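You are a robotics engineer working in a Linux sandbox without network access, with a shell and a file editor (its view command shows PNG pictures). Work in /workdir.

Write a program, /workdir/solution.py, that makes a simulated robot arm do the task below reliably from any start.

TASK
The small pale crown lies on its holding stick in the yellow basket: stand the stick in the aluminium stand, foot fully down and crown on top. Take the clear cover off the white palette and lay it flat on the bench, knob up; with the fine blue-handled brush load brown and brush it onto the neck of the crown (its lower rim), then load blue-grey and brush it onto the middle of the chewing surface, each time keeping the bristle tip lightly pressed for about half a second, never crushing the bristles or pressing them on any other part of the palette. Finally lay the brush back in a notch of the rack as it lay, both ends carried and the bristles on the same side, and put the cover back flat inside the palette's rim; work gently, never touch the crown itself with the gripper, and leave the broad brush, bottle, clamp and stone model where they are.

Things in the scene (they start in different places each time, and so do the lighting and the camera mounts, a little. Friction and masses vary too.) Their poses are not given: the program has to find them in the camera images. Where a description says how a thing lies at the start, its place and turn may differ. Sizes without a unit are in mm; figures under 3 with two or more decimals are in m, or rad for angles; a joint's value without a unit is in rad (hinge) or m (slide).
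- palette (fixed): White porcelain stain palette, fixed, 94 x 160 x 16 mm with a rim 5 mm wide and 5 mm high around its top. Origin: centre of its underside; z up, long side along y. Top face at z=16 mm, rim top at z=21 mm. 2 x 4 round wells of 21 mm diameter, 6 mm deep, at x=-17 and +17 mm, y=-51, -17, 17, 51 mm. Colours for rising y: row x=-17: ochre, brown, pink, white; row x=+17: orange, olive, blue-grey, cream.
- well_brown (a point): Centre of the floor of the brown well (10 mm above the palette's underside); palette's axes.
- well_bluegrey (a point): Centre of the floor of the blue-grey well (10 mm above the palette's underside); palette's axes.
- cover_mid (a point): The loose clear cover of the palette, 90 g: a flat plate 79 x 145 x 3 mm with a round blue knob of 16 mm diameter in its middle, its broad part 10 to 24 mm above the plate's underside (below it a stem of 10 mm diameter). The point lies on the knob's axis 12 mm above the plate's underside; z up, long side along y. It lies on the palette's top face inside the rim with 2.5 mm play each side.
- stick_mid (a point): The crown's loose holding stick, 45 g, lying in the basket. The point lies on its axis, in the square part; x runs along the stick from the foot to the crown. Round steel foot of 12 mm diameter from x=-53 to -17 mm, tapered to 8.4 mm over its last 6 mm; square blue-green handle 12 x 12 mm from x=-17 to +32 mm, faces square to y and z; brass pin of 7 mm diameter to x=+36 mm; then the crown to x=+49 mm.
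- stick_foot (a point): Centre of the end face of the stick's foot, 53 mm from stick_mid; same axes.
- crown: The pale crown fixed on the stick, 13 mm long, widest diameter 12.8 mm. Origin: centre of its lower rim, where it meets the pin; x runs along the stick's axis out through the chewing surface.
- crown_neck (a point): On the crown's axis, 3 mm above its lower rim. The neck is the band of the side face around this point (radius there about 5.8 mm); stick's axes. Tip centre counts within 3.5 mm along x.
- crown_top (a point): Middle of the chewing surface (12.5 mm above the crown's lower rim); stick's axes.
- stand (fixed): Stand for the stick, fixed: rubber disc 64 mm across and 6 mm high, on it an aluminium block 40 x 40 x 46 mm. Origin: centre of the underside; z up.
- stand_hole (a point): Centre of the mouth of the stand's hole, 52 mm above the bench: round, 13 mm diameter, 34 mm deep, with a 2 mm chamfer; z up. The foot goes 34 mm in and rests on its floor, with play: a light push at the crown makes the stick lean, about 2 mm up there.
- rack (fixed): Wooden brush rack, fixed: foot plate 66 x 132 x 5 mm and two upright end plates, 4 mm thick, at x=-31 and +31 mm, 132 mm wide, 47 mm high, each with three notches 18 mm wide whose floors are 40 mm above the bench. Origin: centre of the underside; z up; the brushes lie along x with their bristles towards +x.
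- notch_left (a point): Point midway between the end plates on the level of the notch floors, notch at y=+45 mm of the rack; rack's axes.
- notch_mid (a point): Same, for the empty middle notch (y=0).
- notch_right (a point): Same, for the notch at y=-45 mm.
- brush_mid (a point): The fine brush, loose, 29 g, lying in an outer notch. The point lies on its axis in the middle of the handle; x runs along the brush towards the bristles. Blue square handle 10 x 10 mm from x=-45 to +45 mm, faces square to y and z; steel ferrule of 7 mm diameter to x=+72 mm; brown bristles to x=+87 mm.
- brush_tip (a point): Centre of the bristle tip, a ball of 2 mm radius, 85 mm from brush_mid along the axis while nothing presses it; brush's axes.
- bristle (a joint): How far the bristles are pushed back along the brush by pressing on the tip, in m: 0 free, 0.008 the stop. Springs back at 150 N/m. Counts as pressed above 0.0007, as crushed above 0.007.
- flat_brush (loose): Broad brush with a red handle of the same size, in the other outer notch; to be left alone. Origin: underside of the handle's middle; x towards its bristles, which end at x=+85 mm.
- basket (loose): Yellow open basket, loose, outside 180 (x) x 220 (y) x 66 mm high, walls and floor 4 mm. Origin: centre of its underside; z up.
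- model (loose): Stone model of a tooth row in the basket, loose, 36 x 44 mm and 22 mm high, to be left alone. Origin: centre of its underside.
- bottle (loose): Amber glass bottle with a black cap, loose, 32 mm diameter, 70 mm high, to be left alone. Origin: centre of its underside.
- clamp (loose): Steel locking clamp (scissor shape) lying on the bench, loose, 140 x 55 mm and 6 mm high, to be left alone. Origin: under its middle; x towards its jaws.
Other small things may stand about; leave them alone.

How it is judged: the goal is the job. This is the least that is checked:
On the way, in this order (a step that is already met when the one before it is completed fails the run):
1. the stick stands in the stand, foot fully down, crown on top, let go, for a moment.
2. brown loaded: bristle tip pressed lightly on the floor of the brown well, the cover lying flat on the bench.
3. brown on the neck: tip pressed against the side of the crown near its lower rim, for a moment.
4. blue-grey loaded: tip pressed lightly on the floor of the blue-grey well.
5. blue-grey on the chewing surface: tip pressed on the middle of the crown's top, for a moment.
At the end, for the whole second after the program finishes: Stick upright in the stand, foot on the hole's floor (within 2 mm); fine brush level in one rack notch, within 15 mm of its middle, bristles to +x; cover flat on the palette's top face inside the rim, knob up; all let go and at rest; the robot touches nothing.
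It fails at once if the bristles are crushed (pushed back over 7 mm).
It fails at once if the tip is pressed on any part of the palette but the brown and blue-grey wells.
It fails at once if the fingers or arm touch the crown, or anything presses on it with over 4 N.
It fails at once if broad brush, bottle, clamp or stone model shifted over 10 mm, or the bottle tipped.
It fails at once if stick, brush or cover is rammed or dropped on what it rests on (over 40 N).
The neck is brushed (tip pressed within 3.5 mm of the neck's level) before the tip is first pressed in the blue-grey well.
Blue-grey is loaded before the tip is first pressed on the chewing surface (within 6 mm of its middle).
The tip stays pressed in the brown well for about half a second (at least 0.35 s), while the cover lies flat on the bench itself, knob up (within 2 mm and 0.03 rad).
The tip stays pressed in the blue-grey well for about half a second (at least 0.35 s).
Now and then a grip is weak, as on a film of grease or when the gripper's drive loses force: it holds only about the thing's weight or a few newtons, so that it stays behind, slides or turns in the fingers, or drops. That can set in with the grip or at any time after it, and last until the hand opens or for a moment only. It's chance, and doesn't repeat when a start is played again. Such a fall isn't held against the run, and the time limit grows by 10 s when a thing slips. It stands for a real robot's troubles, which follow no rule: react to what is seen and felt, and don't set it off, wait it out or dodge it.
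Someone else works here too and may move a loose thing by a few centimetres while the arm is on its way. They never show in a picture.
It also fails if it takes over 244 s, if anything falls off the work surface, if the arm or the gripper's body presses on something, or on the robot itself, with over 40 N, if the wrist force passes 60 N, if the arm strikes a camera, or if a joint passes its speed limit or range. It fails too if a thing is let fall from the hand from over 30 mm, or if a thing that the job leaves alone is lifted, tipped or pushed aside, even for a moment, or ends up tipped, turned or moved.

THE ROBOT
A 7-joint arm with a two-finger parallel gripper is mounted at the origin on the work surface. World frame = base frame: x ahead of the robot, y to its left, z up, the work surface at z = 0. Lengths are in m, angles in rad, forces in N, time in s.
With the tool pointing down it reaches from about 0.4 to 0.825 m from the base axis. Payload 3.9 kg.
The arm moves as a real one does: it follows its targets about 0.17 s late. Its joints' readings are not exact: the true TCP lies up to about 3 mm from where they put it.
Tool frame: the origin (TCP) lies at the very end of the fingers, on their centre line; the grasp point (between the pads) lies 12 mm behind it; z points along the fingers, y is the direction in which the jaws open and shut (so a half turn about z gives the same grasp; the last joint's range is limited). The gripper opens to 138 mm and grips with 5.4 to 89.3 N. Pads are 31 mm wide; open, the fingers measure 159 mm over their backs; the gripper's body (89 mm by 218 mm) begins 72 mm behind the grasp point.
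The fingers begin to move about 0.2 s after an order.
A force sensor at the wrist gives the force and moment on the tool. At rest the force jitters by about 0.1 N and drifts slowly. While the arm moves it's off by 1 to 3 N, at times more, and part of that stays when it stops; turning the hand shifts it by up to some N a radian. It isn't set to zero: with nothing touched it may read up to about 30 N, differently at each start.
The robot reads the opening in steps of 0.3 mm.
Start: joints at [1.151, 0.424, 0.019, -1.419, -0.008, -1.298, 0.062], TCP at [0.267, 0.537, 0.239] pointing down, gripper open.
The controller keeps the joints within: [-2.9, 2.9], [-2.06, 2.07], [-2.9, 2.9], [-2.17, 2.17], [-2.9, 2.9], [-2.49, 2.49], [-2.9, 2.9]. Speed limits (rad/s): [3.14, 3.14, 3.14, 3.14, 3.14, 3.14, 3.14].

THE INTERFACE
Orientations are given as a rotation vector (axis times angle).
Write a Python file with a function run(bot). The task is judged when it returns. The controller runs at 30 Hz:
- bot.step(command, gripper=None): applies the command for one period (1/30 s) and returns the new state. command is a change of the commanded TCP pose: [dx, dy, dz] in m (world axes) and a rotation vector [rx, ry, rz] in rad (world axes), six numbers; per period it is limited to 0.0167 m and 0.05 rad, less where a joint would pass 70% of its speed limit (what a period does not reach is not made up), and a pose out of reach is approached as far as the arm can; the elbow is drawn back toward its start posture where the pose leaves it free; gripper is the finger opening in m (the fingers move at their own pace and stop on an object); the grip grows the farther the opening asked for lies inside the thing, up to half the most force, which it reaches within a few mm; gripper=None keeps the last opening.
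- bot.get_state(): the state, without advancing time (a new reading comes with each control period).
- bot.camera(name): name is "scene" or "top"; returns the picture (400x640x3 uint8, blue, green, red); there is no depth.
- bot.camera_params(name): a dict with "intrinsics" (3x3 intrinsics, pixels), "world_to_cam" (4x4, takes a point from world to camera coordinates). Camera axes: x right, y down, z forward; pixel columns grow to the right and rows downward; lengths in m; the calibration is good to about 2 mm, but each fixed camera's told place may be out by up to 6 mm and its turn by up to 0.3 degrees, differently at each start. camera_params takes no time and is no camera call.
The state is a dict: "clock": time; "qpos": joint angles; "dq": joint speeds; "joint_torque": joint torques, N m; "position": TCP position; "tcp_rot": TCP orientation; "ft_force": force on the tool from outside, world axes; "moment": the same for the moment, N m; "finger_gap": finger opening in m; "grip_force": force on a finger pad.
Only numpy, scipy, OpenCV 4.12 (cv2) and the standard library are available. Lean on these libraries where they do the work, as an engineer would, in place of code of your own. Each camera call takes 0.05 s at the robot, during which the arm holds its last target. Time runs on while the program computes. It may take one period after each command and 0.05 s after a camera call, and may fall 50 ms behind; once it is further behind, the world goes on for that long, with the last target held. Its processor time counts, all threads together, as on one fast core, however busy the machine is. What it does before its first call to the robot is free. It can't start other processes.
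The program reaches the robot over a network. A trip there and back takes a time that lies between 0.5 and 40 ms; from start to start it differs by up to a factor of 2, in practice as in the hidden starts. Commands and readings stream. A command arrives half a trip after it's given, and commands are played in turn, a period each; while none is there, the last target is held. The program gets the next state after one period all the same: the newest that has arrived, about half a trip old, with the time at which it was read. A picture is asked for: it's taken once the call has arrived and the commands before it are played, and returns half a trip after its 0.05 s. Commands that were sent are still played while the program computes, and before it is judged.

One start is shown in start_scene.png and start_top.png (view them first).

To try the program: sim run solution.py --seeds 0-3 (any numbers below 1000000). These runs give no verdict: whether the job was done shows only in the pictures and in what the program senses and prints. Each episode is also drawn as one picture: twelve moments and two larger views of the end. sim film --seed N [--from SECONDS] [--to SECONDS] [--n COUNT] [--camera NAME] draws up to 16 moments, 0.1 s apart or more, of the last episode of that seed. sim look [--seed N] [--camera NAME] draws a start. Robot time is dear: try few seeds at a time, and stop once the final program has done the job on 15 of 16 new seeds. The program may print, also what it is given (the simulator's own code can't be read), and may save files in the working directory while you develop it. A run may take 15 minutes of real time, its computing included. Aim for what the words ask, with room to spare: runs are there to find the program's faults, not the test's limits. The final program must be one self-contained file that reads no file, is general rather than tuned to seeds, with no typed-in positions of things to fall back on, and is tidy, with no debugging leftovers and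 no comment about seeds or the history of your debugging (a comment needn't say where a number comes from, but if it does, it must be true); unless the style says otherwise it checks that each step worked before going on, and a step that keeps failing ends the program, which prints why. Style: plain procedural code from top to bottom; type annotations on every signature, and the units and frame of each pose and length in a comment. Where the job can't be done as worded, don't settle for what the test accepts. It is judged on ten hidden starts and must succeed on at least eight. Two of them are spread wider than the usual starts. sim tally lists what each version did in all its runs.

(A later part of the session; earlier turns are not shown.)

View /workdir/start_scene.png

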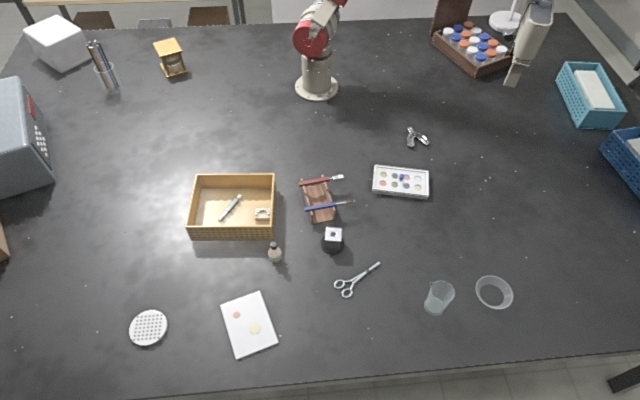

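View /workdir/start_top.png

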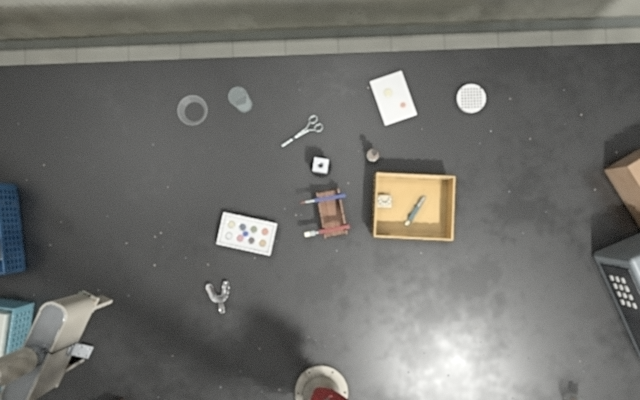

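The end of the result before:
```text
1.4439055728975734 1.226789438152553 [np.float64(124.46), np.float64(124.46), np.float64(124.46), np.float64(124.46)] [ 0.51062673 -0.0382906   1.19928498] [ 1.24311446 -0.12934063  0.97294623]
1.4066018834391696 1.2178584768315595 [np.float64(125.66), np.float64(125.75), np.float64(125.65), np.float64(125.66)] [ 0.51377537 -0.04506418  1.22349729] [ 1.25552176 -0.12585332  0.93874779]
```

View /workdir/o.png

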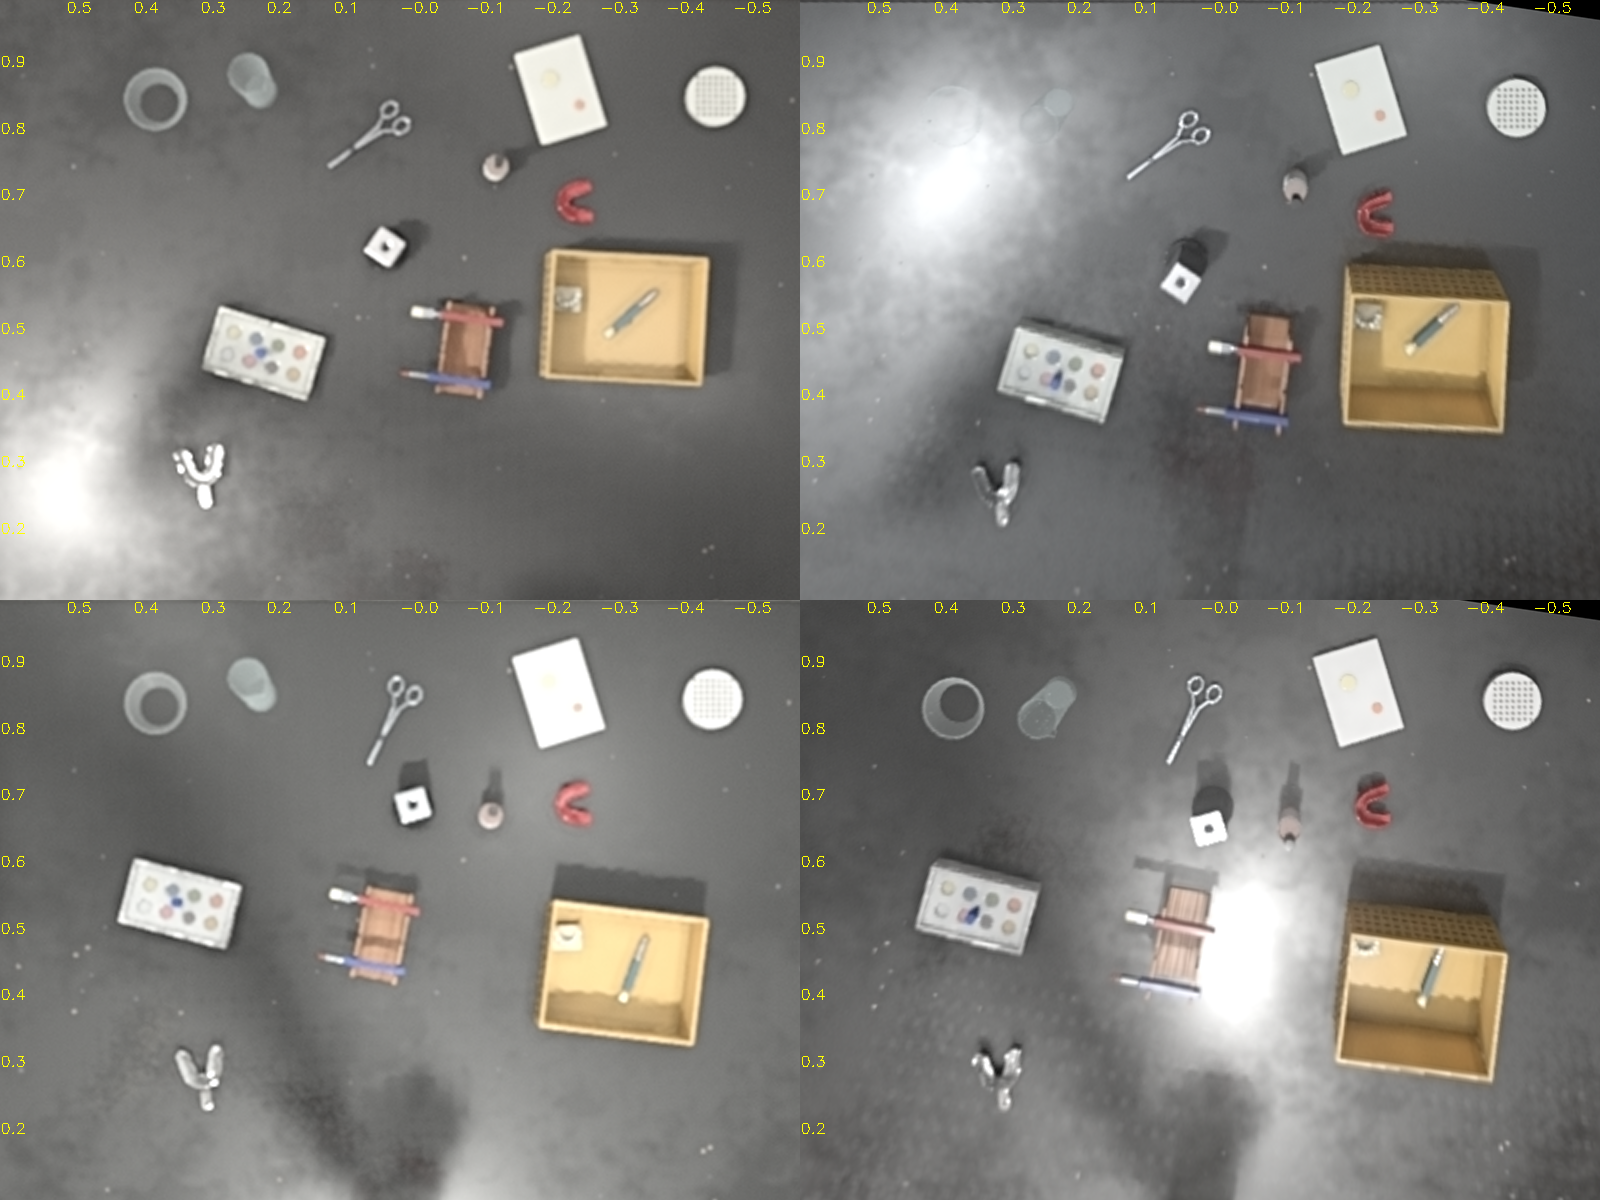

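```bash
cd /workdir; cat > p1_vision.py <<'E'
"""Stand a dental crown on its stick, stain its neck and its top, and tidy up.

Units are m, rad, N, N m and s. A pose is a 4x4 matrix from a thing's own frame to the
world (= base) frame unless a comment names another frame. Colours are blue, green, red.
"""
from types import SimpleNamespace
from typing import Any, Callable, Optional, Sequence

import cv2
import numpy as np
from scipy.optimize import least_squares
from scipy.spatial import cKDTree
from scipy.spatial.transform import Rotation

Array = np.ndarray
Colour = Optional[tuple]  # None: the part only hides what is behind it
Face = tuple  # (corners, outward normal or None if seen from all sides, colour)
Model = tuple  # (axis along which the solids are stacked, solids as lists of faces)
Camera = SimpleNamespace  # matrix: 3x4, world to pixel; eye: place in m, world
View = SimpleNamespace  # a Camera with its picture and the pixels hidden by the arm
Job = SimpleNamespace  # all that is known of robot and bench, see start_job

MM = 0.001
X, Y, Z = np.eye(3)
CAMERAS = ("top", "scene")
WORK_AREA = (0.28, 0.82, -0.52, 0.52)  # x from, x to, y from, y to; m, world


class JobFailed(Exception):
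    """A step keeps failing; the message says why."""


# ---------------------------------------------------------------- poses

def pose(place: Sequence = (0, 0, 0), yaw: float = 0.0, pitch: float = 0.0) -> Array:
    """Pose at place (m), turned by yaw about z and then by pitch about its own y (rad)."""
    result = np.eye(4)
    result[:3, :3] = Rotation.from_euler("ZY", [yaw, pitch]).as_matrix()
    result[:3, 3] = place
    return result


def shifted(start: Array, shift: Sequence) -> Array:
    """The pose moved by shift (m, in the frame the pose is given in)."""
    result = start.copy()
    result[:3, 3] += shift
    return result


def apply(frame: Array, points: Any) -> Array:
    """Points (m) taken from the frame's own axes to the axes it is given in."""
    return np.asarray(points) @ frame[:3, :3].T + frame[:3, 3]


def yaw_of(frame: Array) -> float:
    """Heading (rad, world) of a pose made by pose(), whatever its pitch."""
    return float(np.arctan2(-frame[0, 1], frame[1, 1]))


def wrap(angle: float, period: float = 2 * np.pi) -> float:
    """The equivalent angle (rad) nearest to zero."""
    return (angle + period / 2) % period - period / 2


# ---------------------------------------------------------------- shapes of the things
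# Sizes are written in mm and stored in m, in each thing's own frame.

def box(x: tuple, y: tuple, z: tuple, colour: Colour) -> list:
    """The six faces of a box with the given ranges (mm)."""
    corners = np.array([(a, b, c) for a in x for b in y for c in z]) * MM
    return [(corners[corners[:, k] == end(corners[:, k])], sign * np.eye(3)[k], colour)
            for k in range(3) for sign, end in ((-1, np.min), (1, np.max))]


def lathe(axis: int, rings: list, colour: Colour, centre: tuple = (0, 0, 0)) -> list:
    """A convex round solid from rings of (place along the axis, radius), mm."""
    turn = np.linspace(0, 2 * np.pi, 16, endpoint=False)
    points = [np.roll(np.c_[np.full(16, at), radius * np.cos(turn), radius * np.sin(turn)], axis, 1)
              for at, radius in rings]
    return [((np.vstack(points) + centre) * MM, None, colour)]


BENCH, YELLOW, WHITE, STEEL = (95, 97, 98), (110, 180, 215), (228, 230, 232), (175, 178, 178)
BLUE, TEAL, WOOD, BEIGE = (175, 105, 95), (118, 122, 98), (100, 120, 165), (180, 195, 202)
WELL_COLOURS = {-17: ((145, 190, 212), (120, 125, 138), (180, 170, 222), (220, 222, 222)),
                17: ((145, 160, 220), (130, 160, 152), (160, 142, 132), (175, 212, 218))}
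WELL_BROWN = np.array([-17, -17, 10]) * MM  # palette frame
WELL_BLUEGREY = np.array([17, 17, 10]) * MM

PALETTE = (2, [box((-47, 47), (-80, 80), (0, 21), WHITE),
               box((-42, 42), (-75, 75), (15.9, 16), WHITE),
               *[lathe(2, [(14, 9.5)], colour, (x, y, 0)) for x, row in WELL_COLOURS.items()
                 for y, colour in zip((-51, -17, 17, 51), row)],
               lathe(2, [(19, 9), (40, 11)], None)])
STAND = (2, [lathe(2, [(0, 32), (6, 32)], (50, 50, 50)),
             box((-20, 20), (-20, 20), (6, 51.9), (70, 70, 70))[:4],
             box((-20, 20), (-20, 20), (51.9, 52), WHITE)[5:],
             lathe(2, [(52, 7.5)], (70, 70, 70))])
RACK = (2, [box((-33, 33), (-66, 66), (0, 5), WOOD),
            *[box((x - 2, x + 2), (-66, 66), (5, 40), WOOD) for x in (-31, 31)],
            *[box((x - 2, x + 2), y, (40, 47), WOOD) for x in (-31, 31)
              for y in ((-66, -54), (-36, -9), (9, 36), (54, 66))],
            *[box((-55, 95), (y - 8, y + 8), (40, 50), None) for y in (-45, 45)]])
BASKET = (2, [box((-90, 90), (-110, 110), (65.9, 66), YELLOW)])
KNOB = (2, [lathe(2, [(3, 5), (10, 5)], BLUE), lathe(2, [(10, 8), (24, 8)], BLUE)])
COVER = (2, [box((-39.5, 39.5), (-72.5, 72.5), (2.9, 3), (120, 122, 122))[5:], *KNOB[1]])
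STICK = (0, [lathe(0, [(-53, 4.2), (-47, 6), (-17, 6)], STEEL),
             box((-17, 32), (-6, 6), (-6, 6), TEAL),
             lathe(0, [(32, 3.5), (36, 3.5)], (90, 150, 175)),
             lathe(0, [(36, 5.2), (42, 6.4), (46, 6.2), (49, 4.5)], (185, 222, 235))])
BRUSH = (0, [box((-45, 45), (-5, 5), (-5, 5), BLUE),
             lathe(0, [(45, 3.5), (72, 3.5)], STEEL),
             lathe(0, [(72, 3), (85, 2), (87, 0.8)], (75, 90, 140))])
STICK_FOOT, CROWN_NECK, CROWN_TOP = -53 * MM, 39 * MM, 48.5 * MM  # along the stick's x
BRUSH_TIP, TIP_RADIUS = 85 * MM, 2 * MM  # along the brush's x

# Body and side bracket of the gripper as (from, to) corners; m, tool frame.
HAND_BOXES = np.array([[(-28, -109, -185), (28, 109, -84)],
                       [(-62, -16, -118), (-28, 16, -84)],
                       [(-16, -75, -84), (16, 75, -76)]]) * MM
FINGER = dict(pad=2.0, back=9.0, half=15.5, padlen=45., tip=0.)


def finger(side: int, gap: float) -> Model:
    """One finger (side -1 or +1 along y) at an opening of gap (m); tool frame."""
    inner = gap / 2 / MM
    f = FINGER
    pad = box((-f['half'], f['half']), (side * inner, side * (inner + f['pad'])), (-f['padlen'], f['tip']), (35, 35, 35))
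    plate = box((-f['half'], f['half']), (side * (inner + f['pad']), side * (inner + f['back'])), (-76, f['tip']), BEIGE)
    return 1, [pad, plate][::side]


def placed(model: Model, frame: Array, eye: Array) -> list:
    """The faces of a model at pose frame that eye (m, world) sees, far ones first; world."""
    axis, solids = model
    eye = frame[:3, :3].T @ (eye - frame[:3, 3])
    return [(apply(frame, corners), colour)
            for solid in (solids if eye[axis] > 0 else solids[::-1])
            for corners, normal, colour in solid
            if normal is None or normal @ (eye - corners[0]) > 0]


def in_fingers(held: list, tool: Array, gap: float, eye: Array) -> list:
    """Placed faces of a held thing between those of the two fingers, far ones first."""
    near = 1 if (eye - tool[:3, 3]) @ tool[:3, 1] > 0 else -1
    return placed(finger(-near, gap), tool, eye) + held + placed(finger(near, gap), tool, eye)


# ---------------------------------------------------------------- rendering and fitting

SUBPIXELS = 5  # rendered samples per pixel and direction
SMOOTH = 0.6  # px, blur given to every picture
BLUR = {"top": 1.0, "scene": 0.7}  # px, blur of the smoothed pictures
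MAP_CELL = 2.5 * MM  # cell of the rectified maps


def project(camera: Camera, points: Array) -> Array:
    """Pixels of points (m, world)."""
    image = points @ camera.matrix[:, :3].T + camera.matrix[:, 3]
    return image[..., :2] / image[..., 2:]


def window_around(view: View, faces: list, margin: int) -> tuple:
    """Row and column slices of the picture round placed faces, with a margin in px."""
    pixels = project(view, np.vstack([corners for corners, colour in faces if colour]))
    size = np.array(view.picture.shape[1::-1])
    low = np.clip(np.floor(pixels.min(0)).astype(int) - margin, 0, size - 2)
    high = np.clip(np.ceil(pixels.max(0)).astype(int) + margin + 1, low + 2, size)
    return slice(low[1], high[1]), slice(low[0], high[0])


def coverage(camera: Camera, faces: list, window: tuple) -> Array:
    """Share of each pixel of the window taken by the background (first) and by each face."""
    rows, columns = window
    height, width, count = rows.stop - rows.start, columns.stop - columns.start, len(faces) + 1
    labels = np.zeros((height * SUBPIXELS, width * SUBPIXELS), np.uint8)
    for label, (corners, _) in enumerate(faces, 1):
        fine = (project(camera, corners) - (columns.start, rows.start) + 0.5) * SUBPIXELS - 0.5
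        cv2.fillConvexPoly(labels, cv2.convexHull(np.round(fine * 16).astype(np.int32)), label, shift=4)
    slots = np.arange(height * width).reshape(height, 1, width, 1) * count
    slots = slots + labels.reshape(height, SUBPIXELS, width, SUBPIXELS)
    shares = np.bincount(slots.ravel(), minlength=height * width * count).astype(np.float32)
    return cv2.GaussianBlur(shares.reshape(height, width, count) / SUBPIXELS ** 2, (0, 0), camera.blur)


def colours_of(faces: list) -> Array:
    """Nominal colours of placed faces, one row each."""
    return np.array([colour or (0, 0, 0) for _, colour in faces], np.float32)


def stress_colour(picture: Array) -> Array:
    """The picture with its colourfulness raised against its brightness, which glare upsets."""
    grey = picture.mean(-1, keepdims=True)
    return (grey + 4 * (picture - grey)).astype(np.float32)


def rectified(view: View, layer: Array, height: float, area: tuple) -> Array:
    """A layer of the view as a map of the level plane at height (m): rows x, columns y."""
    plane = np.array([[0, MAP_CELL, area[0]], [MAP_CELL, 0, area[2]], [0, 0, height], [0, 0, 1]])
    size = round((area[3] - area[2]) / MAP_CELL), round((area[1] - area[0]) / MAP_CELL)
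    return cv2.warpPerspective(layer, view.matrix @ plane, size, borderMode=cv2.BORDER_REPLICATE,
                               flags=cv2.WARP_INVERSE_MAP | cv2.INTER_LINEAR)


def area_around(place: Array, reach: float) -> tuple:
    """A square area like WORK_AREA reaching so far (m) from a place (m, world)."""
    return place[0] - reach, place[0] + reach, place[1] - reach, place[1] + reach


def search(view: View, model: Model, height: float, level: float, ground: tuple,
           area: tuple = WORK_AREA, yaws: Optional[Sequence] = None) -> tuple:
    """Best level pose of a model in the area, and its correlation with the picture.

    The model's origin is at height and its telling features at level (both m, world z);
    ground is the colour round it; yaws (rad) default to a full turn.
    """
    chart = stress_colour(rectified(view, view.picture, level, area))
    matrix = np.array([[0, 1 / MAP_CELL, 0, 0], [1 / MAP_CELL, 0, 0, 0], [0, 0, 0, 1]])
    above = Camera(matrix=matrix, eye=1e6 * Z, blur=1.0)
    best = (np.eye(4), -1.0)
    for yaw in np.radians(np.arange(0, 360, 10)) if yaws is None else yaws:
        faces = [face for face in placed(model, pose(yaw=yaw), above.eye) if face[1]]
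        cells = project(above, np.vstack([corners for corners, _ in faces]))
        low, high = np.floor(cells.min(0)).astype(int) - 3, np.ceil(cells.max(0)).astype(int) + 4
        shares = coverage(above, faces, (slice(low[1], high[1]), slice(low[0], high[0])))
        template = stress_colour(shares @ np.vstack([ground, colours_of(faces)]).astype(np.float32))
        _, score, _, (column, row) = cv2.minMaxLoc(cv2.matchTemplate(chart, template, cv2.TM_CCOEFF_NORMED))
        if score > best[1]:
            place = area[0] + (row - low[1]) * MAP_CELL, area[2] + (column - low[0]) * MAP_CELL, height
            best = (pose(place, yaw), score)
    return best


def explain(view: View, faces: list, window: tuple) -> SimpleNamespace:
    """Fit the colours of placed faces, and the background round them, to the picture."""
    picture = view.picture[window]
    shares = coverage(view, faces, window)
    blind = np.array([False] + [colour is None for _, colour in faces])
    usable = (shares[..., blind].sum(-1) < 0.1) & ~view.hidden[window]
    if view.backdrop is None:
        clear = ((shares[..., 0] > 0.97) & usable).astype(np.float32)[..., None] + 1e-6
        ground = cv2.GaussianBlur(picture * clear, (0, 0), 1.6) / cv2.GaussianBlur(clear, (0, 0), 1.6)[..., None]
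    else:
        ground = view.backdrop[window]
    used = usable & (cv2.erode(shares[..., 0].copy(), np.ones((3, 3))) < 0.9)
    basis, ground = shares[used][:, 1:], ground[used]
    wanted = picture[used] - shares[used][:, :1] * ground
    nominal, weights = colours_of(faces), np.ones((len(basis), 1))
    for _ in range(3):
        normal = basis.T @ (weights * basis) + 0.05 * np.eye(len(faces))
        colours = np.linalg.solve(normal, basis.T @ (weights * wanted) + 0.05 * nominal)
        error = wanted - basis @ colours
        weights = 1 / (1 + (error ** 2).mean(1, keepdims=True) / 12 ** 2)
    return SimpleNamespace(used=used, basis=basis, ground=ground, colours=colours, error=error,
                           weights=weights, normal=normal)


def refine(views: list, draw: Callable, spread: Sequence, steps: Sequence, rounds: int = 8) -> Array:
    """Parameters for which draw(parameters, eye) matches the views best (Gauss-Newton).

    The parameters start at zero and are expected within spread; steps are changes of
    them that move the picture by a fraction of a pixel.
    """
    steps = np.asarray(steps, float)
    values, prior = np.zeros(len(steps)), np.diag((25 * steps / spread) ** 2)
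    for _ in range(rounds):
        curvature, slope = prior.copy(), -prior @ (values / steps)
        for view in views:
            faces = draw(values, view.eye)
            window = window_around(view, faces, 5)
            fit = explain(view, faces, window)
            if not fit.used.any():
                continue
            columns = []
            for step in np.diag(steps):
                sides = [draw(values + sign * step, view.eye) for sign in (1, -1)]
                more, less = (coverage(view, side if len(side) == len(faces) else faces, window)[fit.used]
                              for side in sides)
                change = ((more - less)[:, 1:] @ fit.colours + (more - less)[:, :1] * fit.ground) / 2
                change -= fit.basis @ np.linalg.solve(fit.normal, fit.basis.T @ (fit.weights * change))
                columns.append((np.sqrt(fit.weights) * change).ravel())
            jacobian = np.array(columns)
            curvature += jacobian @ jacobian.T
            slope += jacobian @ (np.sqrt(fit.weights) * fit.error).ravel()
        move = np.clip(1.3 * np.linalg.solve(curvature, slope), -3, 3)
        values += move * steps
        if np.abs(move).max() < 0.08:
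            break
    return values


def refine_level(views: list, model: Model, start: Array, turn_step: float = 0.015) -> Array:
    """The pose start of a model, corrected in x, y and yaw to match the views."""
    def moved(values: Array) -> Array:
        return pose(start[:3, 3] + (values[0], values[1], 0), yaw_of(start) + values[2])

    return moved(refine(views, lambda values, eye: placed(model, moved(values), eye),
                        (0.01, 0.01, 0.2), (0.8 * MM, 0.8 * MM, turn_step)))


def make_view(camera: Camera, pictures: list) -> View:
    """A view from one or more pictures of a camera."""
    picture = cv2.GaussianBlur(np.mean(pictures, 0, dtype=np.float32), (0, 0), SMOOTH)
    return View(**vars(camera), picture=picture, hidden=np.zeros(picture.shape[:2], bool), backdrop=None)


def make_camera(name: str, told: dict, correction: Array) -> Camera:
    """A camera as told, then moved by correction[:3] (m) and turned by correction[3:] (rad); world axes."""
    to_world = np.linalg.inv(told["world_to_cam"])
    to_world[:3, :3] = Rotation.from_rotvec(correction[3:]).as_matrix() @ to_world[:3, :3]
    to_world[:3, 3] += correction[:3]
    return Camera(matrix=told["intrinsics"] @ np.linalg.inv(to_world)[:3], eye=to_world[:3, 3], blur=BLUR[name])
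E
cat > dbg.py <<'E'
import cv2,numpy as np
def overlay(S,view,faces,size=260,h=None):
    px=S.project(view,np.vstack([c for c,col in faces if col]));c=np.round((px.min(0)+px.max(0))/2);h=h or int((px.max(0)-px.min(0)).max()/2+6)
    im=cv2.resize(cv2.getRectSubPix(view.picture.astype('f4').clip(0,255).astype('u1'),(2*h+1,2*h+1),tuple(map(float,c))),(size,size),interpolation=cv2.INTER_CUBIC);f=size/(2*h+1)
    for cs,col in faces:
        if col: cv2.polylines(im,[cv2.convexHull((((S.project(view,cs)-c+h+.5)*f-.5)*16).astype('i4'))],True,(0,255,0),1,cv2.LINE_AA,4)
    return im
def grid(name,ims,n):
    ims=ims+[ims[0]*0]*(-len(ims)%n);cv2.imwrite(name,np.vstack([np.hstack(ims[i:i+n]) for i in range(0,len(ims),n)]))
E
cat > t1.py <<'E'
import pickle,time,numpy as np,cv2,p1_vision as S
from dbg import *
cv2.setNumThreads(1)
np.set_printoptions(precision=1,suppress=True,linewidth=200)
ims=[]
for s in range(24):
    d=pickle.load(open(f'data/s{s}.pkl','rb'));V=[S.make_view(S.make_camera(c,d[c+'_p'],np.zeros(6)),d[c][:2]) for c in S.CAMERAS]
    t=time.process_time();o=''
    for n,m,h,l,g in(('pal',S.PALETTE,0,.018,S.BENCH),('stand',S.STAND,0,.052,S.BENCH),('rack',S.RACK,0,.03,S.BENCH),('brush',S.BRUSH,.045,.047,S.BENCH),('stick',S.STICK,.01,.012,S.YELLOW)):
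        p,sc=S.search(V[0],m,h,l,g);a=S.refine_level(V[:1],m,p)
        q,sc2=S.search(V[1],m,h,l,g,S.area_around(a[:3,3],.125 if n!='stand' else .07),[S.yaw_of(a)]);b=S.refine_level(V[1:],m,q)
        o+=f'|{n} {sc:.2f} {sc2:.2f} {a[0,3]:.3f} {a[1,3]:.3f} {np.degrees(S.yaw_of(a)):4.0f} d{(b-a)[0,3]*1e3:5.1f} {(b-a)[1,3]*1e3:5.1f} {np.degrees(S.wrap(S.yaw_of(b)-S.yaw_of(a))):4.1f}'
        if s in(1,3,18):ims+=[overlay(S,V[0],S.placed(m,a,V[0].eye),320),overlay(S,V[1],S.placed(m,b,V[1].eye),320)]
    print(s,'%.1f'%(time.process_time()-t),o)
grid('o.png',[ims[k*10+2*j+i] for k in range(3) for i in (0,1) for j in range(5)],5)
E
OMP_NUM_THREADS=1 python3 t1.py
```

View /workdir/o.png

```text
0 2.6 |pal 0.93 0.91 0.470 0.203  -17 d-15.0   0.2  0.1|stand 0.90 0.90 0.627 0.021   55 d-14.3  -0.5  0.6|rack 0.67 0.80 0.476 -0.095   82 d -2.5  -1.9  0.1|brush 0.66 0.40 0.532 -0.339  -48 d  0.3  12.4  0.0|stick 0.88 0.82 0.530 -0.344  132 d-14.4  -0.0  0.0
1 3.0 |pal 0.90 0.73 0.432 0.309   15 d 10.7 -10.8  0.5|stand 0.94 0.87 0.698 -0.065    3 d  9.2  -7.8 -1.1|rack 0.69 0.53 0.496 0.001   81 d -4.4  -6.8  0.0|brush 0.71 0.57 0.473 -0.272  179 d 20.3  -9.4  1.4|stick 0.87 0.64 0.464 -0.277 -178 d-14.4  -9.2 -1.8
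2 2.9 |pal 0.91 0.92 0.478 0.216  -14 d -7.3   3.6  0.1|stand 0.90 0.86 0.714 0.016   66 d -7.1   1.5 -0.4|rack 0.61 0.52 0.461 -0.013   94 d-23.2   3.4 -0.3|brush 0.66 0.50 0.552 -0.287   20 d  9.2   7.7 -3.0|stick 0.86 0.87 0.546 -0.292 -164 d -7.6   7.1  1.1
3 2.8 |pal 0.90 0.83 0.520 0.217    3 d  0.5   1.9  0.2|stand 0.91 0.90 0.715 -0.086    1 d  1.7   4.5 -0.4|rack 0.62 0.69 0.517 0.035  105 d-10.8  -2.2 -1.4|brush 0.66 0.66 0.454 -0.303 -174 d 15.1   1.4 -0.6|stick 0.84 0.78 0.447 -0.311 -176 d  1.3   4.1 -0.5
4 3.1 |pal 0.91 0.92 0.506 0.260  -15 d -5.6   3.0  0.5|stand 0.91 0.81 0.660 -0.025   -0 d -2.1   1.5 -1.8|rack 0.71 0.50 0.528 -0.019   87 d-37.7   3.1 -1.4|brush 0.66 0.24 0.479 -0.272   47 d 19.2  -7.8  0.4|stick 0.82 0.49 0.473 -0.284 -136 d -2.3  -1.9 -0.6
5 2.9 |pal 0.93 0.91 0.528 0.229   -8 d -3.2  -2.4  0.0|stand 0.91 0.84 0.626 0.084   71 d -1.0  -4.3  0.1|rack 0.61 0.70 0.530 0.004   99 d-15.6  -5.0 -0.2|brush 0.70 0.45 0.538 -0.343   18 d  3.3  -7.3  0.1|stick 0.87 0.86 0.533 -0.348 -163 d  0.4  -4.5  1.1
6 2.6 |pal 0.89 0.90 0.513 0.261   -5 d  4.6   2.6  0.7|stand 0.92 0.71 0.637 -0.001   24 d  4.8   1.7  0.3|rack 0.73 0.63 0.468 0.045  100 d 16.7   3.6 -3.5|brush 0.62 0.37 0.518 -0.281  -19 d  9.3   8.6 -1.4|stick 0.78 0.75 0.517 -0.288  162 d  0.6   3.2 -0.7
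7 2.6 |pal 0.95 0.84 0.510 0.290   -9 d -3.0   7.1  0.0|stand 0.89 0.91 0.695 -0.056   76 d -1.5   3.5 -0.4|rack 0.65 0.75 0.535 -0.038   98 d-14.3   3.7 -2.3|brush 0.63 0.67 0.462 -0.344  112 d 33.1   2.4  0.9|stick 0.83 0.79 0.462 -0.346  106 d -0.9   2.4  6.8
8 2.9 |pal 0.96 0.91 0.482 0.239   10 d  9.6  -1.8 -0.2|stand 0.91 0.89 0.657 -0.064   73 d  8.0   0.3  0.7|rack 0.61 0.52 0.443 -0.088   87 d -5.7   0.2  0.5|brush 0.64 0.47 0.478 -0.296  135 d 37.6  -1.6  0.3|stick 0.84 0.67 0.474 -0.304  132 d  6.8   2.7  3.2
9 2.6 |pal 0.93 0.88 0.533 0.269    9 d-12.4   1.8 -0.3|stand 0.92 0.90 0.680 -0.046   60 d -9.8   0.8  0.8|rack 0.64 0.56 0.479 0.001  103 d-32.8  -1.7 -2.1|brush 0.69 0.66 0.473 -0.281 -170 d 17.5   6.3 -2.7|stick 0.88 0.86 0.464 -0.283 -171 d -7.9  -1.8 -6.5
10 2.6 |pal 0.94 0.79 0.528 0.240  -12 d  4.1   3.9 -0.1|stand 0.92 0.78 0.693 0.022   79 d  2.4   4.2 -0.9|rack 0.70 0.77 0.534 -0.059  100 d 11.1   5.3  0.9|brush 0.68 0.61 0.555 -0.291 -123 d 21.5   1.3 -4.1|stick 0.85 0.80 0.545 -0.304 -124 d  3.2   5.3 -3.1
11 3.0 |pal 0.93 0.94 0.510 0.271  -16 d  2.4  -3.7  0.1|stand 0.92 0.79 0.642 -0.023    1 d  3.0  -2.6 -0.7|rack 0.70 0.76 0.516 -0.032   97 d 17.5  -2.0  1.2|brush 0.60 0.38 0.491 -0.381  -58 d 32.3  -5.5  0.6|stick 0.85 0.41 0.492 -0.391  125 d  3.1  -3.5  1.8
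12 2.6 |pal 0.94 0.90 0.481 0.323  -11 d  6.9  -7.0  0.2|stand 0.93 0.89 0.680 0.015    2 d  6.3  -3.4 -0.2|rack 0.62 0.65 0.545 0.009   90 d -8.7  -4.3 -0.2|brush 0.66 0.78 0.473 0.010   88 d  7.2  -3.9  1.4|stick 0.83 0.87 0.467 -0.249 -137 d  6.3  -4.3 -0.1
13 2.6 |pal 0.90 0.93 0.510 0.222   -8 d -4.9  -2.8 -0.1|stand 0.92 0.86 0.673 0.089   21 d -3.4  -4.2  0.8|rack 0.62 0.55 0.462 -0.061   96 d-19.8  -1.0 -5.2|brush 0.67 0.63 0.497 -0.369 -148 d 15.1  -3.5 -2.3|stick 0.88 0.87 0.489 -0.382 -149 d -5.8   0.0  0.1
14 2.6 |pal 0.93 0.87 0.474 0.312   13 d -0.8  -0.1  0.0|stand 0.91 0.87 0.607 0.035   60 d  1.6  -2.1  1.5|rack 0.60 0.50 0.474 -0.029   91 d-37.6  -0.8 -1.2|brush 0.65 0.69 0.441 -0.358 -140 d 34.0   0.2 -1.0|stick 0.86 0.85 0.431 -0.375 -136 d  4.1  -0.5 -4.6
15 2.5 |pal 0.92 0.89 0.564 0.274  -16 d  1.2  -1.3  0.1|stand 0.93 0.91 0.647 0.075   23 d  2.6  -2.1 -0.0|rack 0.66 0.74 0.500 0.036  100 d-13.7  -2.5 -1.1|brush 0.69 0.65 0.515 -0.343  131 d 31.1  -2.5  1.8|stick 0.89 0.81 0.516 -0.355  131 d  0.0   1.7  0.3
16 2.5 |pal 0.91 0.91 0.516 0.209   -6 d  7.6   9.1  0.2|stand 0.92 0.90 0.654 -0.009   14 d  9.0  10.2 -0.9|rack 0.66 0.58 0.449 0.016  107 d-14.1   1.2 -5.5|brush 0.56 0.52 0.493 -0.280 -146 d 34.6   7.6 -3.1|stick 0.83 0.76 0.487 -0.291 -147 d  7.1  10.5 -0.2
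17 2.8 |pal 0.89 0.91 0.506 0.250   -5 d 10.6  -7.2 -0.8|stand 0.94 0.89 0.665 -0.043    7 d 11.4  -5.6 -0.9|rack 0.60 0.73 0.479 0.007   72 d  1.3  -4.0  4.4|brush 0.65 0.54 0.510 -0.323 -173 d 28.2  -4.0 -1.9|stick 0.85 0.68 0.502 -0.327 -176 d -5.8  -8.0 -2.9
18 3.3 |pal 0.91 0.92 0.544 0.326  -14 d  6.1   0.6 -0.2|stand 0.93 0.69 0.686 -0.020   17 d  5.2   0.8 -2.3|rack 0.72 0.50 0.498 0.025   79 d 19.7   3.7 -0.6|brush 0.63 0.35 0.442 -0.336  -20 d 14.5   9.4 -1.2|stick 0.84 0.63 0.446 -0.347  160 d -0.5   3.6 -0.6
19 2.7 |pal 0.92 0.92 0.510 0.239  -15 d-10.4  -1.6  0.0|stand 0.93 0.89 0.655 -0.011   -4 d -7.9  -3.9  0.1|rack 0.63 0.75 0.514 -0.066   96 d-22.5  -4.4 -1.5|brush 0.67 0.59 0.525 -0.318  138 d 14.9  -3.2  0.0|stick 0.85 0.74 0.522 -0.326  138 d-13.3  -0.8  0.3
20 2.8 |pal 0.91 0.88 0.446 0.258    1 d  5.4   1.2 -0.1|stand 0.92 0.91 0.653 0.032   74 d  2.5   0.1  0.4|rack 0.62 0.58 0.485 -0.096   97 d-35.7  -1.9 -1.9|brush 0.63 0.37 0.428 -0.363  -33 d 18.6   7.8  0.8|stick 0.79 0.60 0.419 -0.369  152 d  1.6   4.0  0.0
21 2.5 |pal 0.92 0.88 0.456 0.215  -14 d -8.8  -4.8  0.2|stand 0.92 0.89 0.700 -0.012   11 d -6.3  -5.4  0.1|rack 0.71 0.54 0.498 0.016   94 d-50.1  -7.7  1.8|brush 0.66 0.71 0.544 -0.258 -160 d 19.5  -7.4 -0.3|stick 0.88 0.90 0.534 -0.269 -160 d -8.1  -5.9 -0.6
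22 2.6 |pal 0.90 0.85 0.499 0.242    5 d -5.2   4.9 -0.2|stand 0.90 0.92 0.693 -0.017   59 d -4.9   4.5 -1.0|rack 0.67 0.54 0.496 -0.012   96 d-49.8   0.1  2.8|brush 0.65 0.70 0.546 -0.301  148 d 24.7   5.6  1.8|stick 0.79 0.83 0.533 -0.305  154 d -0.6   8.0 -7.2
23 2.6 |pal 0.93 0.85 0.462 0.291  -13 d -3.8   6.5  0.3|stand 0.87 0.89 0.707 -0.016   76 d -1.6   6.1  1.5|rack 0.66 0.79 0.541 -0.017   80 d-10.9   7.1  1.7|brush 0.61 0.69 0.466 -0.230 -162 d  9.6  -0.2 -0.5|stick 0.76 0.83 0.455 -0.239 -162 d -2.7   6.8 -0.3
```

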